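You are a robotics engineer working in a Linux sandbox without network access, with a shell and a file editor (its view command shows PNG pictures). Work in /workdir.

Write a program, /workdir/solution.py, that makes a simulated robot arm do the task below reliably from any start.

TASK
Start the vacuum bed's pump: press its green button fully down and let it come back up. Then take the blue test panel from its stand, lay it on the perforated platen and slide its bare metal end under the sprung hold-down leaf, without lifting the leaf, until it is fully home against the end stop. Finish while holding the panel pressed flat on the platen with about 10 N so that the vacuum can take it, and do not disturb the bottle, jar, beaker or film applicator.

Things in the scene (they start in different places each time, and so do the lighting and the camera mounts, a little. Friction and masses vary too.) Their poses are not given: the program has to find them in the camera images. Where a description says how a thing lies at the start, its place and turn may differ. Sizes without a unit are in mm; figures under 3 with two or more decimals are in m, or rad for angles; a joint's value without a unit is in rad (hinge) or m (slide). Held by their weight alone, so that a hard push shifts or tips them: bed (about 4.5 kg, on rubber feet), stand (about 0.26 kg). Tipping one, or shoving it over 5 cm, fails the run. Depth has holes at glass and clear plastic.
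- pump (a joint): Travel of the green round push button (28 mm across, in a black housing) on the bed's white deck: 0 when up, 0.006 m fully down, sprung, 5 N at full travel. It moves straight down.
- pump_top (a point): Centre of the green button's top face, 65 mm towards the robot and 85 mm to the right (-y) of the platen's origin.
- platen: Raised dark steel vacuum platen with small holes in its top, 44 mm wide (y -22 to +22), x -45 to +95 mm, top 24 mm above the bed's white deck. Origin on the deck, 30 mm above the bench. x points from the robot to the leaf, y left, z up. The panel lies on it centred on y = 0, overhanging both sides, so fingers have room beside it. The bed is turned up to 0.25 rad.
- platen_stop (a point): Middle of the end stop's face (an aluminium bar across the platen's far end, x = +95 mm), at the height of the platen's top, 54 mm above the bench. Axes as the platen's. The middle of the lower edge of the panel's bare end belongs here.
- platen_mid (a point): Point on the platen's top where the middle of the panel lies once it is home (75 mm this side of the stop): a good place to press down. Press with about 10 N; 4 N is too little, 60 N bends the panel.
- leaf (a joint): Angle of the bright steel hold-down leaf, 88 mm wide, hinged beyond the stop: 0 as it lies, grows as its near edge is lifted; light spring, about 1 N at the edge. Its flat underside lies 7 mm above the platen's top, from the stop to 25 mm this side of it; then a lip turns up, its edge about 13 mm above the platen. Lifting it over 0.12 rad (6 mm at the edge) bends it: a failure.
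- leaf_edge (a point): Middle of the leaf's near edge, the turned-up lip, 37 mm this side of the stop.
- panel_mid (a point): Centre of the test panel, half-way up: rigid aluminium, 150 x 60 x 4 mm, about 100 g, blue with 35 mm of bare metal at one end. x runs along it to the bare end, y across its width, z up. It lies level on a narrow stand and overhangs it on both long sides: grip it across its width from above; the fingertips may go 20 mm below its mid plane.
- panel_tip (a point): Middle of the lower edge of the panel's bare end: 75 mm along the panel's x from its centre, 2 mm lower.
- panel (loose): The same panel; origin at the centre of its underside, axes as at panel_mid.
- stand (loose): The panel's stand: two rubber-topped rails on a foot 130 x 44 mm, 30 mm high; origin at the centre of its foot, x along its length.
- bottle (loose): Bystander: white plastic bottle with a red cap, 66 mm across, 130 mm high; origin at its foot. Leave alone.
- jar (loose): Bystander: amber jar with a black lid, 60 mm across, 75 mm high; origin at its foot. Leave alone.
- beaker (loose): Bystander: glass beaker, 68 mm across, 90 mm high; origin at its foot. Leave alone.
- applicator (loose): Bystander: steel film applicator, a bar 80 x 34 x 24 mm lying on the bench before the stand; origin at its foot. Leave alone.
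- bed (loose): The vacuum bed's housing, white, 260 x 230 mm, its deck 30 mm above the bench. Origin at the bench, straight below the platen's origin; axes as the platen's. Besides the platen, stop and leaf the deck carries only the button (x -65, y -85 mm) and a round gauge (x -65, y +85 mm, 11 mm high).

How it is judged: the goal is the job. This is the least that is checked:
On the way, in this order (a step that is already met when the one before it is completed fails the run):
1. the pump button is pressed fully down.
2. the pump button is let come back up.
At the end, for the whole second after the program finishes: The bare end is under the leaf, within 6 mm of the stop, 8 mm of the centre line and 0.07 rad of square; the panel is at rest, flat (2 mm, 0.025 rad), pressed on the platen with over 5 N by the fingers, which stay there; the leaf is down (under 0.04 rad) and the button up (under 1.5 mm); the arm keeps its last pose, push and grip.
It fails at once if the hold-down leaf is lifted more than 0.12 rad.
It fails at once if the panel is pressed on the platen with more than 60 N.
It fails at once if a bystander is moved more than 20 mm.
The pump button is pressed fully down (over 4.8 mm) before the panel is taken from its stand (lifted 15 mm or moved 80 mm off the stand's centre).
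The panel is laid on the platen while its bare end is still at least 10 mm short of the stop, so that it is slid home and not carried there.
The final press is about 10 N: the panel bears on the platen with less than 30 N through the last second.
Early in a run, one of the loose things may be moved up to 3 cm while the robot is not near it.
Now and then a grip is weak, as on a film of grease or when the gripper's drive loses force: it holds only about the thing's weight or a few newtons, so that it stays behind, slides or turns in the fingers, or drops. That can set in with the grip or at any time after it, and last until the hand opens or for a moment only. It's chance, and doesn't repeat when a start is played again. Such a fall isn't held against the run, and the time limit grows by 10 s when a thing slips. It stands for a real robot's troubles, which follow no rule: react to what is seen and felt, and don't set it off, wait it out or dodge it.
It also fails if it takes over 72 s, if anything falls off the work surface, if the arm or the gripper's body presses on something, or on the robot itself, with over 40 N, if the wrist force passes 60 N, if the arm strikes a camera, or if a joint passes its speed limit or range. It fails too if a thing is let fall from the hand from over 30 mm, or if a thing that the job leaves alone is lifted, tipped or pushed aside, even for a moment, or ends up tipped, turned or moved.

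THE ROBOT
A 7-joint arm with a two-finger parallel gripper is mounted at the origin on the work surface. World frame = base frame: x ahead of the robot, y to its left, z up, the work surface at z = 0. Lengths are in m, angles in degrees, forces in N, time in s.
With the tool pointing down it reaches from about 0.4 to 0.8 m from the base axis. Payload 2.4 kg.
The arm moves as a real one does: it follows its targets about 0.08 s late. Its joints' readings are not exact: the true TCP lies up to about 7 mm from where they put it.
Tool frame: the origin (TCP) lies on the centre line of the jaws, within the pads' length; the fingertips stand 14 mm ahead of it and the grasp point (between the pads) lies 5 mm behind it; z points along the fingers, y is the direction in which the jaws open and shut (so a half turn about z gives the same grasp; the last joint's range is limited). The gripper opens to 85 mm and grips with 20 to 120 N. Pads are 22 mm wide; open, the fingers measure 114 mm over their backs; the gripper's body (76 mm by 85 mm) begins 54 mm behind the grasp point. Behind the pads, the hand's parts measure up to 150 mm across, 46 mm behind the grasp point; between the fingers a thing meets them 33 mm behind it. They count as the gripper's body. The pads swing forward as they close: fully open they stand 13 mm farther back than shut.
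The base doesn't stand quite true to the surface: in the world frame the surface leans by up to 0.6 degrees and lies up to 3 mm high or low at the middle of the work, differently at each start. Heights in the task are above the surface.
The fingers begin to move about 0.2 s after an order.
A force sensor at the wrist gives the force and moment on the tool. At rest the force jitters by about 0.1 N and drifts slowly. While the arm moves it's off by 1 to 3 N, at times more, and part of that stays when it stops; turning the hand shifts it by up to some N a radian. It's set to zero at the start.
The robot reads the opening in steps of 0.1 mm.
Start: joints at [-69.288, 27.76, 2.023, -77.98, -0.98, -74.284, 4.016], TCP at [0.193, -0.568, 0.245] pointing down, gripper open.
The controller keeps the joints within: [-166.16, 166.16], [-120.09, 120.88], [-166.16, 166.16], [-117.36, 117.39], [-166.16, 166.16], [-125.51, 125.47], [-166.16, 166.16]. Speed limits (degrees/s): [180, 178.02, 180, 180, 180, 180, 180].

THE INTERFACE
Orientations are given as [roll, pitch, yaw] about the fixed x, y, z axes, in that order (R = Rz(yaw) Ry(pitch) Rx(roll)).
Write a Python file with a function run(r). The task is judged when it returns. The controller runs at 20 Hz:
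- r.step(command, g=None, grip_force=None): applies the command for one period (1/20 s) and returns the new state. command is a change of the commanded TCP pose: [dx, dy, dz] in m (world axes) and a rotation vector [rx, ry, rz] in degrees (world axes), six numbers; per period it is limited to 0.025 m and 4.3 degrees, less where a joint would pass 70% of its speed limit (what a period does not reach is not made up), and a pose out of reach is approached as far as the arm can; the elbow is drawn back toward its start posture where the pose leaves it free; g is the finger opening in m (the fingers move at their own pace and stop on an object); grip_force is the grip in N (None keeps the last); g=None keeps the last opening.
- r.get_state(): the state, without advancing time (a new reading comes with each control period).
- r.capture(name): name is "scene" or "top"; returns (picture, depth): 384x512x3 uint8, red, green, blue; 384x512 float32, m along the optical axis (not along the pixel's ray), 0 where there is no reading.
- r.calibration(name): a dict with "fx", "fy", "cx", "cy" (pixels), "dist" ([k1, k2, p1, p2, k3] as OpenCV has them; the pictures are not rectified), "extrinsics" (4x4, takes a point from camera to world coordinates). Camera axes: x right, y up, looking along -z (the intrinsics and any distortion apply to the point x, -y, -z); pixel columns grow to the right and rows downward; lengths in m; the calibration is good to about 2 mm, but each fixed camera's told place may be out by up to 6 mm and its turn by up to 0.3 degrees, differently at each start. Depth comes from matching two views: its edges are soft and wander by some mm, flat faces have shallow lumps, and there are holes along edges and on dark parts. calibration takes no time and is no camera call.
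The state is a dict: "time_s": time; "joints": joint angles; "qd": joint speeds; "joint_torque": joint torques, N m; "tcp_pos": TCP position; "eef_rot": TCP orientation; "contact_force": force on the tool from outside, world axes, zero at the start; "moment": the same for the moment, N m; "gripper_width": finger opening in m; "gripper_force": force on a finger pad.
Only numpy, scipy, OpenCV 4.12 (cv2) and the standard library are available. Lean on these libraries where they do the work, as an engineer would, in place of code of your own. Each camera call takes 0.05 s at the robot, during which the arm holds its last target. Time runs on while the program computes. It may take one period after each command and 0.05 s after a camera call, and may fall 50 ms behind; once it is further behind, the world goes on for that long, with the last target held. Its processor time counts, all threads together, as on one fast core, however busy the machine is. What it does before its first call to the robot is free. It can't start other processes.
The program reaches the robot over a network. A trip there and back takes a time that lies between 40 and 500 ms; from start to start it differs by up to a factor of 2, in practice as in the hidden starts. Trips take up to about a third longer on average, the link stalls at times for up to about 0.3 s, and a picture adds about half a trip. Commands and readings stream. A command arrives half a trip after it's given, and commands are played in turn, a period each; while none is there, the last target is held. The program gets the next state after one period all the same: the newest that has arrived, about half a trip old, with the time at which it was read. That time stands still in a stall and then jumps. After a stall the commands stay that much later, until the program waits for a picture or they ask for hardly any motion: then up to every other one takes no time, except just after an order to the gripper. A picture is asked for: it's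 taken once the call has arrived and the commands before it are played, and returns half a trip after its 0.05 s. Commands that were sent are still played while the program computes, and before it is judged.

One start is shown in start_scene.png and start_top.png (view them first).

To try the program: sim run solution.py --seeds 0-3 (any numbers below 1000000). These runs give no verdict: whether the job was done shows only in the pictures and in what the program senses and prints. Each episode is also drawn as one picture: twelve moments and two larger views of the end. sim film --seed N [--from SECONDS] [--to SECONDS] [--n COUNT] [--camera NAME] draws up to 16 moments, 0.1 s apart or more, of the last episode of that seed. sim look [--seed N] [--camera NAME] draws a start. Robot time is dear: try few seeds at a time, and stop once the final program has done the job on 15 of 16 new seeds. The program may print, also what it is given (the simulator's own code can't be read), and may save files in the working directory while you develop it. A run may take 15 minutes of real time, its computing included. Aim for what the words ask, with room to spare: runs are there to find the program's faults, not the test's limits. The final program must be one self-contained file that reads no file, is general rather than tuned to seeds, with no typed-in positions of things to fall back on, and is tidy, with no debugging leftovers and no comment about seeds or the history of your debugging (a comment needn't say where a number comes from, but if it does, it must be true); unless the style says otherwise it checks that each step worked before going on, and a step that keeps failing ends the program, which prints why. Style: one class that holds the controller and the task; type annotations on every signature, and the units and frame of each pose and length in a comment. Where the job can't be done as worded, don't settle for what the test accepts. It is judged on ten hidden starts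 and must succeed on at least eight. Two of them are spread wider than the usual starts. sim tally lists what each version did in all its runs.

View /workdir/start_scene.png

View /workdir/start_top.png

```bash
cd /workdir; ls -la; sim --help; sim run --help; sim look --help; sim film --help; nproc; python3 -c "import cv2,scipy,numpy;print(cv2.__version__,scipy.__version__)"
```

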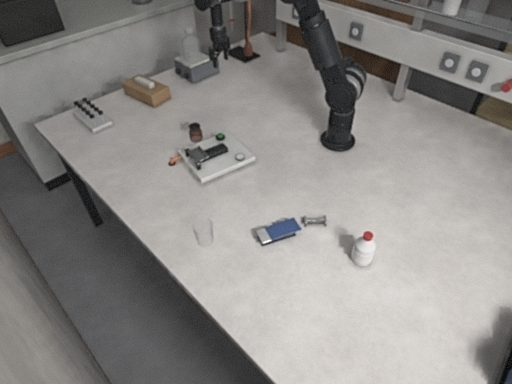

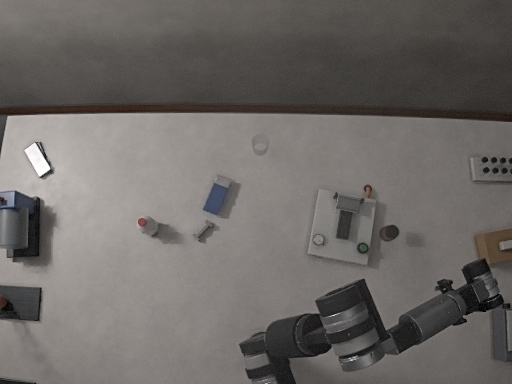

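```text
total 500
drwxr-xr-x  3 agent agent   4096 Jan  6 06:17 .
drwxr-xr-x 23 root  root    4096 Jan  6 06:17 ..
drwxr-xr-x  2 agent agent   4096 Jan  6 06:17 pics
-rw-r--r--  1 agent agent 261231 Jan  1  1970 start_scene.png
-rw-r--r--  1 agent agent 234248 Jan  1  1970 start_top.png
usage: sim [-h] {run,look,film,tally} ...

positional arguments:
  {run,look,film,tally}

options:
  -h, --help            show this help message and exit
usage: sim run [-h] [--seeds SEEDS] [--film] program

positional arguments:
  program

options:
  -h, --help     show this help message and exit
  --seeds SEEDS
  --film
usage: sim look [-h] [--seed SEED] [--camera CAMERA]

options:
  -h, --help       show this help message and exit
  --seed SEED
  --camera CAMERA
usage: sim film [-h] [--seed SEED] [--from START] [--to STOP] [--n N]
                [--camera CAMERA]

options:
  -h, --help       show this help message and exit
  --seed SEED
  --from START
  --to STOP
  --n N
  --camera CAMERA
4
4.12.0 1.16.1
```

```bash
cd /workdir; mkdir -p data; cat > grab.py <<'E'
import numpy as np, pickle, time, os, glob
def run(r):
    out={'cal':{n:r.calibration(n) for n in('top','scene')},'s0':r.get_state(),'top':[],'scene':[]}
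    for i in range(4):
        for n in('top','scene'):
            out[n].append(r.capture(n))
        print(r.step([0]*6)['time_s'])
    k=len(glob.glob('data/g*.pkl'))
    pickle.dump(out,open('data/g%d.pkl'%k,'wb'))
    print(k,out['cal'],out['s0'])
E
sim run grab.py --seeds 0-0; ls data pics
```

```text
seed 0: ran (2.58 s)
  peaks (forces smoothed over 0.04 s; joint_speed as a share of its limit): {'wrist_N': 0.03, 'joint_speed': 0.0}
  printed:
    0.2917
    0.6083
    0.9167
    1.225
    0 {'top': {'fx': 408.2551970732534, 'fy': 408.2551970732534, 'cx': 253.98272627390332, 'cy': 197.66750827735922, 'dist': array([-0.1458215,  0.       ,  0.       ,  0.       ,  0.       ]), 'extrinsics': array([[-0.02031926,  0.97515086, -0.22060808,  0.22864511],
           [-0.99976289, -0.02154568, -0.00315422,  0.01740623],
           [-0.00782899,  0.22049168,  0.97535744,  1.54117449],
           [ 0.        ,  0.        ,  0.        ,  1.        ]])}, 'scene': {'fx': 369.7215520146174, 'fy': 369.7215520146174, 'cx': 256.83871975933823, 'cy': 192.65688257635523, 'dist': array([-0.01054282,  0.        ,  0.        ,  0.        ,  0.        ]), 'extrinsics': array([[-0.75314602, -0.47490008,  0.45523728,  1.17121937],
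           [ 0.65774506, -0.55615896,  0.50799473,  0.73908843],
           [ 0.01193756,  0.68202428,  0.73123209,  1.07081487],
           [ 0.        ,  0.        ,  0.        ,  1.        ]])}} {'time_s': 0.0, 'joints': array([-69.28754277,  27.81794167,   2.02669383, -77.98255216,
            -0.97450277, -74.28457835,   4.0165991 ]), 'qd': array([-0.14516534, -0.0615791 , -0.08985753, -0.00517021,  0.0441962 ,
            0.18390851,  0.0256522 ]), 'joint_torque': array([-1.19890886e-01, -3.48420376e+01, -1.56048352e+00,  1.66690873e+01,
           -6.36757774e-01,  1.99983402e-02,  2.80907582e-02]), 'tcp_pos': array([ 0.19322693, -0.56796144,  0.24462484]), 'eef_rot': array([-1.79996873e+02,  6.84539528e-02, -7.12114896e+01]), 'contact_force': array([0., 0., 0.]), 'moment': array([-0.00405777, -0.00262471, -0.00610352]), 'gripper_force': 0.0, 'gripper_width': 0.085384}
seed 0 drawn, picture: /workdir/pics/film_1_0.png
1 run
data:
g0.pkl

pics:
film_1_0.png
```

```bash
cd /workdir; sim run grab.py --seeds 1-11 | grep -E "^seed|^    [0-9]\.[0-9]+$" | tr '\n' ' '; ls data; cat > v.py <<'E'
import pickle,numpy as np,cv2,glob
ims=[];ims2=[]
for k in range(12):
    d=pickle.load(open(f'data/g{k}.pkl','rb'))
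    ims.append(d['top'][0][0][:,:,::-1]);ims2.append(d['scene'][0][0][:,:,::-1])
    print(k,d['cal']['top']['extrinsics'][:3,3].round(3),d['cal']['scene']['extrinsics'][:3,3].round(3),d['cal']['top']['fx'],d['cal']['top']['dist'][0],d['s0']['tcp_pos'].round(3))
cv2.imwrite('t.png',np.vstack([np.hstack(ims[i*3:i*3+3]) for i in range(4)]))
cv2.imwrite('s.png',np.vstack([np.hstack(ims2[i*3:i*3+3]) for i in range(4)]))
E
python3 v.py
```

View /workdir/t.png

View /workdir/s.png

View /workdir/pics/film_1_0.png

```text
seed 1: ran (2.53 s)     0.275     0.5833     0.8833     1.1833 seed 2: ran (2.53 s)     0.275     0.5667     0.8667     1.1667 seed 3: ran (2.69 s)     0.3083     0.6583     0.9917     1.325 seed 4: ran (2.63 s)     0.2917     0.6167     0.9417     1.2667 seed 5: ran (2.76 s)     0.325     0.675     1.0333     1.3917 seed 6: ran (2.93 s)     0.35     0.75     1.15     1.55 seed 7: ran (2.89 s)     0.35     0.7417     1.1167     1.5083 seed 8: ran (2.87 s)     0.35     0.7333     1.1167     1.4917 seed 9: ran (2.78 s)     0.325     0.6833     1.05     1.4167 seed 10: ran (3.0 s)     0.35     0.7333     1.225     1.6167 seed 11: ran (3.07 s)     0.3833     0.8167     1.2417     1.675 seed 1 drawn, picture: /workdir/pics/film_12_1.png seed 2 drawn, picture: /workdir/pics/film_12_2.png seed 3 drawn, picture: /workdir/pics/film_12_3.png seed 4 drawn, picture: /workdir/pics/film_12_4.png seed 5 drawn, picture: /workdir/pics/film_12_5.png seed 6 drawn, picture: /workdir/pics/film_12_6.png seed 7 drawn, picture: /workdir/pics/film_12_7.png seed 8 drawn, picture: /workdir/pics/film_12_8.png seed 9 drawn, picture: /workdir/pics/film_12_9.png seed 10 drawn, picture: /workdir/pics/film_12_10.png seed 11 drawn, picture: /workdir/pics/film_12_11.png g0.pkl
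g1.pkl
g10.pkl
g11.pkl
g2.pkl
g3.pkl
g4.pkl
g5.pkl
g6.pkl
g7.pkl
g8.pkl
g9.pkl
0 [0.229 0.017 1.541] [1.171 0.739 1.071] 408.2551970732534 -0.1458215014637023 [ 0.193 -0.568  0.245]
1 [0.224 0.037 1.562] [1.182 0.724 1.02 ] 408.2551970732534 -0.1458215014637023 [ 0.193 -0.568  0.245]
2 [0.22  0.043 1.564] [1.188 0.744 1.056] 408.2551970732534 -0.1458215014637023 [ 0.193 -0.568  0.245]
3 [0.221 0.026 1.568] [1.193 0.763 1.049] 408.2551970732534 -0.1458215014637023 [ 0.193 -0.568  0.244]
4 [0.22  0.032 1.56 ] [1.179 0.733 1.057] 408.2551970732534 -0.1458215014637023 [ 0.193 -0.568  0.245]
5 [0.221 0.035 1.55 ] [1.178 0.724 1.055] 408.2551970732534 -0.1458215014637023 [ 0.193 -0.568  0.245]
6 [0.259 0.02  1.558] [1.18  0.737 1.056] 408.2551970732534 -0.1458215014637023 [ 0.193 -0.568  0.244]
7 [0.2   0.015 1.543] [1.16  0.719 1.035] 408.2551970732534 -0.1458215014637023 [ 0.193 -0.568  0.245]
8 [0.248 0.046 1.556] [1.208 0.745 1.022] 408.2551970732534 -0.1458215014637023 [ 0.193 -0.568  0.244]
9 [0.232 0.041 1.566] [1.186 0.756 1.029] 408.2551970732534 -0.1458215014637023 [ 0.193 -0.568  0.245]
10 [0.258 0.021 1.573] [1.181 0.746 1.048] 408.2551970732534 -0.1458215014637023 [ 0.193 -0.568  0.245]
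11 [0.212 0.034 1.566] [1.162 0.765 1.047] 408.2551970732534 -0.1458215014637023 [ 0.193 -0.568  0.245]
```

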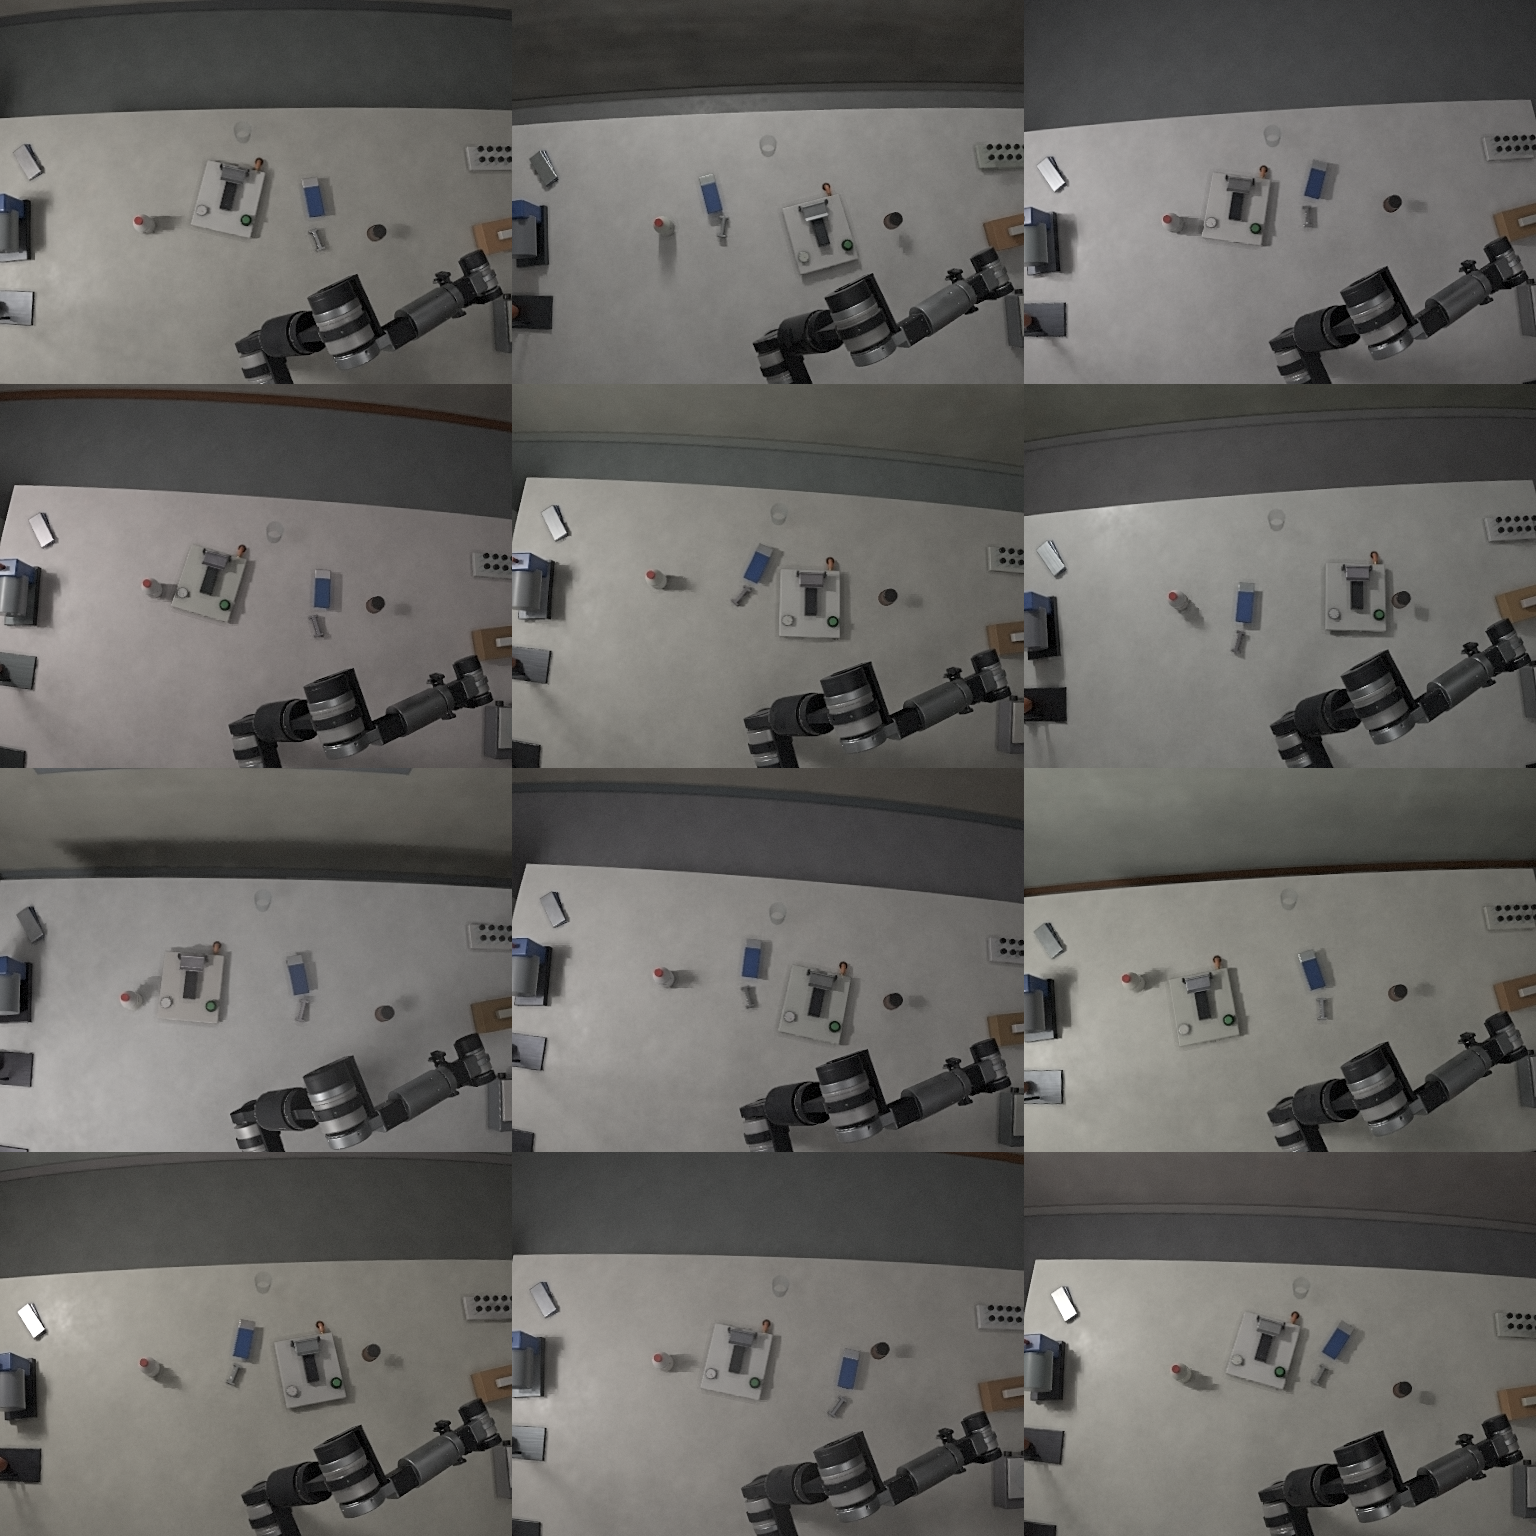

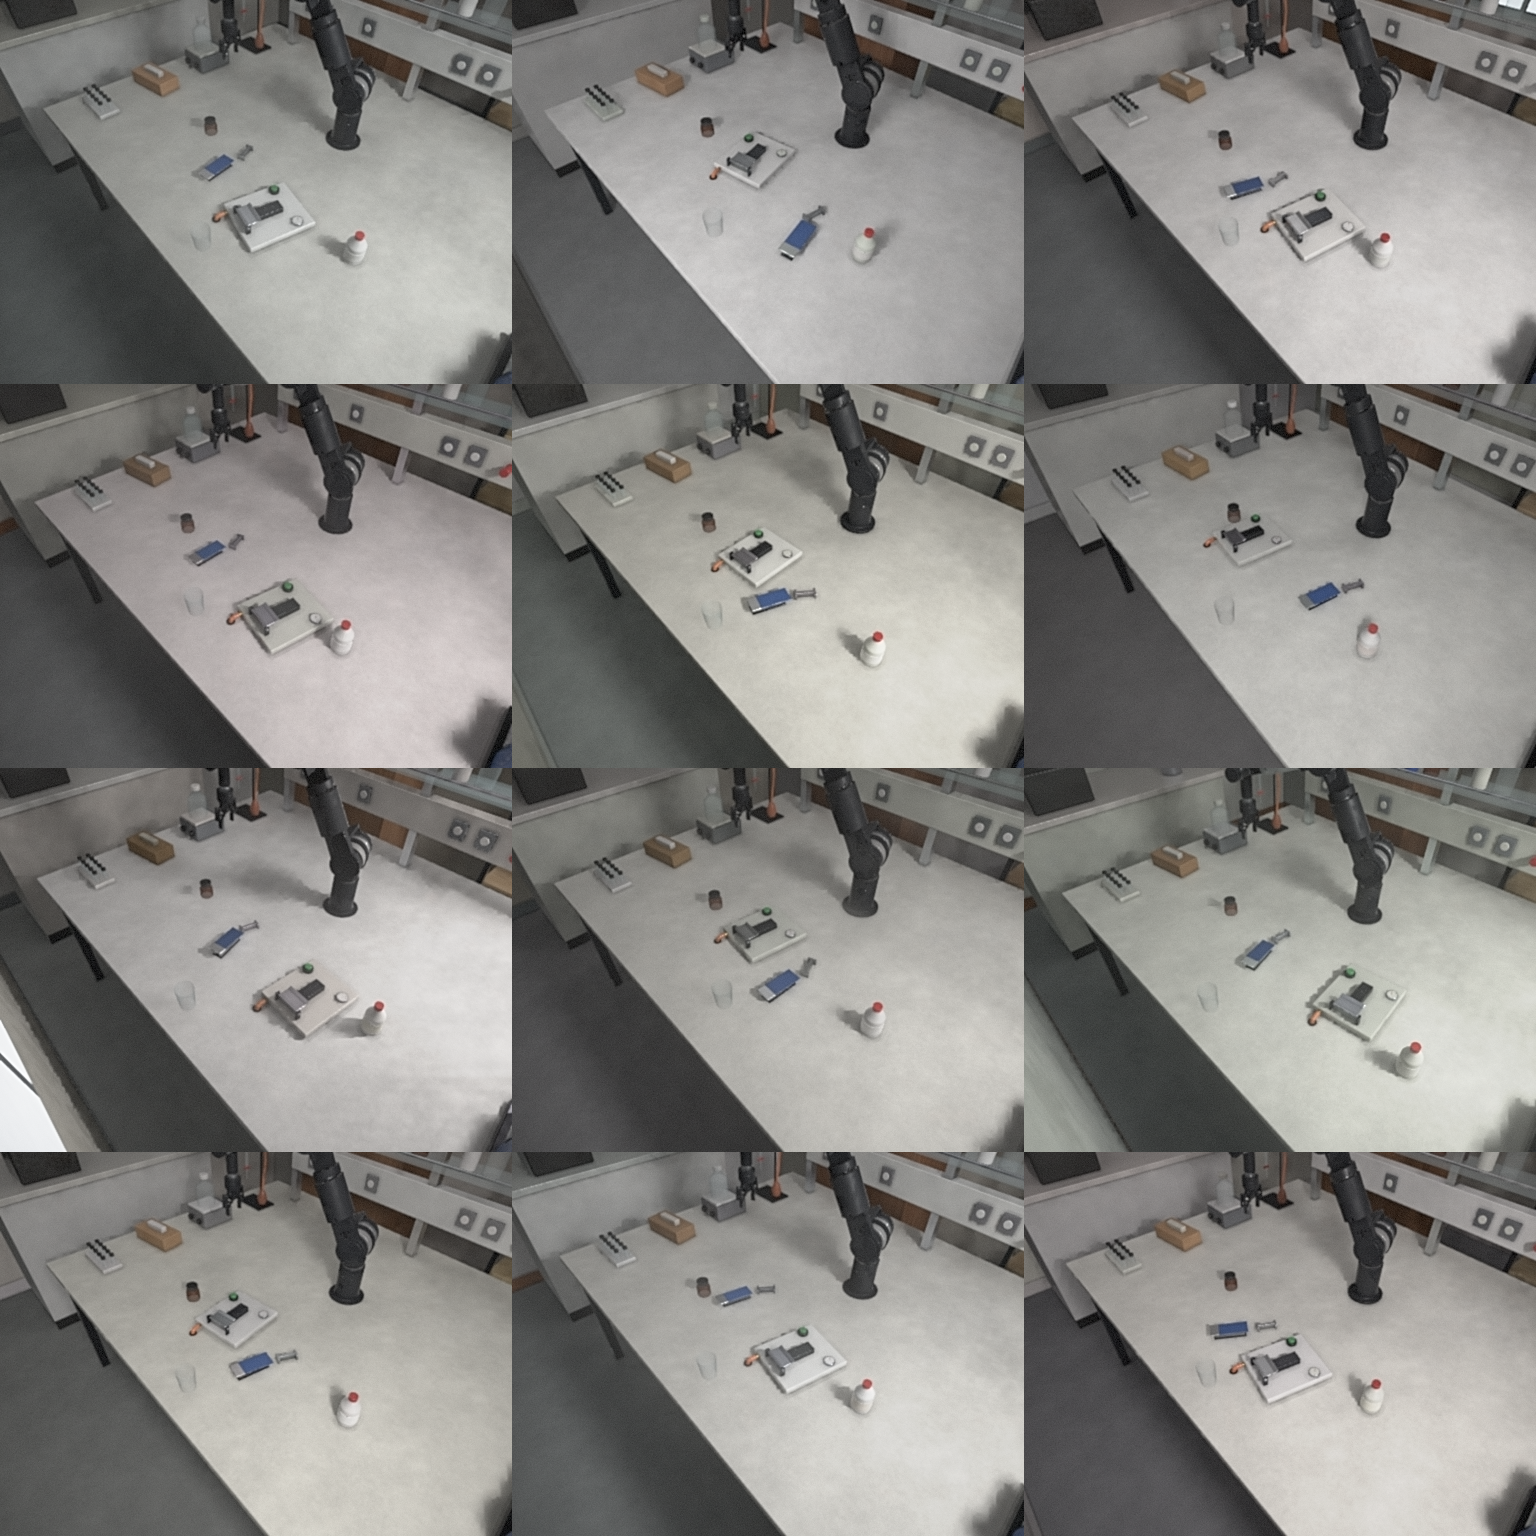

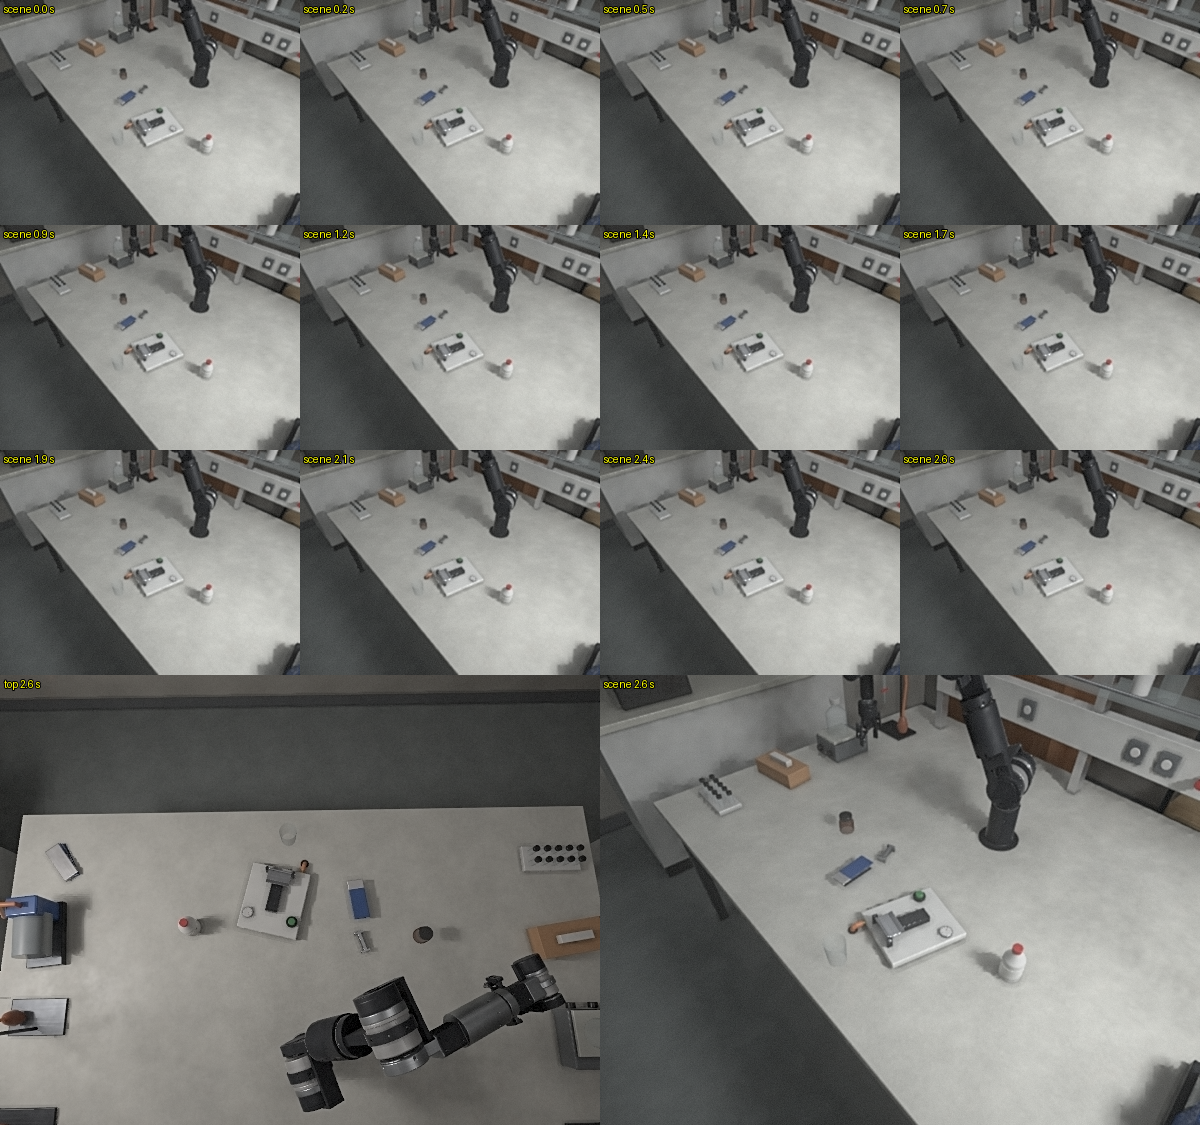

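```bash
cd /workdir; cat > geo.py <<'E'
import pickle,numpy as np,cv2
def proj(cal,P):
    T=cal['extrinsics'];q=(P-T[:3,3])@T[:3,:3];x=q[...,0]/-q[...,2];y=-q[...,1]/-q[...,2]
    s=1+cal['dist'][0]*(x*x+y*y)
    return np.stack([cal['fx']*x*s+cal['cx'],cal['fy']*y*s+cal['cy']],-1)
def rays(cal):
    u,v=np.meshgrid(np.arange(512.),np.arange(384.))
    K=np.array([[cal['fx'],0,cal['cx']],[0,cal['fy'],cal['cy']],[0,0,1]])
    n=cv2.undistortPointsIter(np.stack([u,v],-1).reshape(-1,1,2),K,cal['dist'],None,None,(3,20,1e-8)).reshape(384,512,2)
    return np.stack([n[...,0],-n[...,1],-np.ones((384,512))],-1)@cal['extrinsics'][:3,:3].T
def cloud(cal,d): return rays(cal)*d[...,None]+cal['extrinsics'][:3,3]
def ortho(cal,im,c,z,half,res=0.0007,yaw=0,interp=cv2.INTER_CUBIC):
    n=int(2*half/res);a=(half-np.arange(n)*res);X,Y=np.meshgrid(a,a,indexing='ij')
    cs,sn=np.cos(yaw),np.sin(yaw)
    P=np.stack([c[0]+cs*X-sn*Y,c[1]+sn*X+cs*Y,np.full_like(X,z)],-1);uv=proj(cal,P).astype(np.float32)
    return cv2.remap(im,uv[...,0],uv[...,1],interp)
E
cat > v2.py <<'E'
from geo import *
rows=[]
for k in [0,1,6]:
    d=pickle.load(open(f'data/g{k}.pkl','rb'));row=[];row2=[]
    for n in('top','scene'):
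        cal=d['cal'][n];im=np.mean([a[0] for a in d[n]],0).astype(np.float32);D=np.array([a[1] for a in d[n]]);dep=D.sum(0)/np.maximum((D>0).sum(0),1)
        P=cloud(cal,dep);ok=(dep>0)&(P[...,0]>.3)&(P[...,0]<.9)&(abs(P[...,1])<.55)
        m=ok&(abs(P[...,2])<.02)
        for i in range(4):
            A=np.c_[P[m][:,:2]-[.6,0],np.ones(m.sum())];c=np.linalg.lstsq(A,P[m][:,2],rcond=None)[0]
            h=P[...,2]-((P[...,:2]-[.6,0])@c[:2]+c[2]);m=ok&(abs(h)<.008)
        print(k,n,c,h[m].std(),'noise',np.std((D[0]-D[1])[m&(D[0]>0)&(D[1]>0)]),np.std(d[n][0][0].astype(float)-d[n][1][0]))
        if n=='top':
            g=ok&(im[...,1]>im[...,0]*1.3)&(im[...,1]>im[...,2]*1.15)&(im[...,1]>50);B=np.median(P[g],0);print(B,h[g].mean())
            g=ok&(im[...,2]>im[...,0]*1.4)&(im[...,2]>50)&(P[...,2]<.06);Q=np.median(P[g],0);print(Q,h[g].mean())
        row.append(ortho(cal,im,B[:2]+[.07,.085],.054,.17,.0009).clip(0,255).astype(np.uint8)[...,::-1])
        hh=ortho(cal,np.where(dep>0,h,-1).astype(np.float32),B[:2]+[.07,.085],.054,.17,.0009,interp=0)
        if n=='top':row.append(cv2.applyColorMap(((hh+.01)/.09*255).clip(0,255).astype(np.uint8),cv2.COLORMAP_TURBO))
        row2.append(ortho(cal,im,Q[:2],.034,.17,.0009).clip(0,255).astype(np.uint8)[...,::-1])
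    rows.append(np.hstack(row+row2))
cv2.imwrite('t.png',np.vstack(rows))
E
python3 v2.py
```

View /workdir/t.png

```text
0 top [-0.00070545  0.00725729  0.00404157] 0.002519172462187363 noise 0.0053240326 2.5876949826499214
[0.48406801 0.05331522 0.05539455] 0.05041056348042548
[ 0.55018919 -0.20404225  0.03607749] 0.032886993353682094
0 scene [-0.00473936  0.00841461  0.00402337] 0.0018206018037537426 noise 0.0044261655 3.301018009037552
1 top [-0.0099342   0.00415451 -0.00526899] 0.002482928899753666 noise 0.005601657 2.7662643877170128
[ 0.37391218 -0.25938589  0.04867231] 0.05222211769871884
[0.57302592 0.25147803 0.02960392] 0.0330082021607378
1 scene [-0.00809455  0.001692   -0.00545317] 0.001756928371417673 noise 0.0041937274 3.200732881614556
6 top [-0.00750387 -0.00274968  0.00761192] 0.0024227808188917238 noise 0.0053731296 2.361601277831696
[0.41690777 0.17820503 0.05941177] 0.05083373746193876
[ 0.52841724 -0.14791474  0.04197254] 0.03326165730197038
6 scene [-0.00591614  0.00089883  0.00826917] 0.0017535217045335887 noise 0.0044243187 3.187819772939169
```

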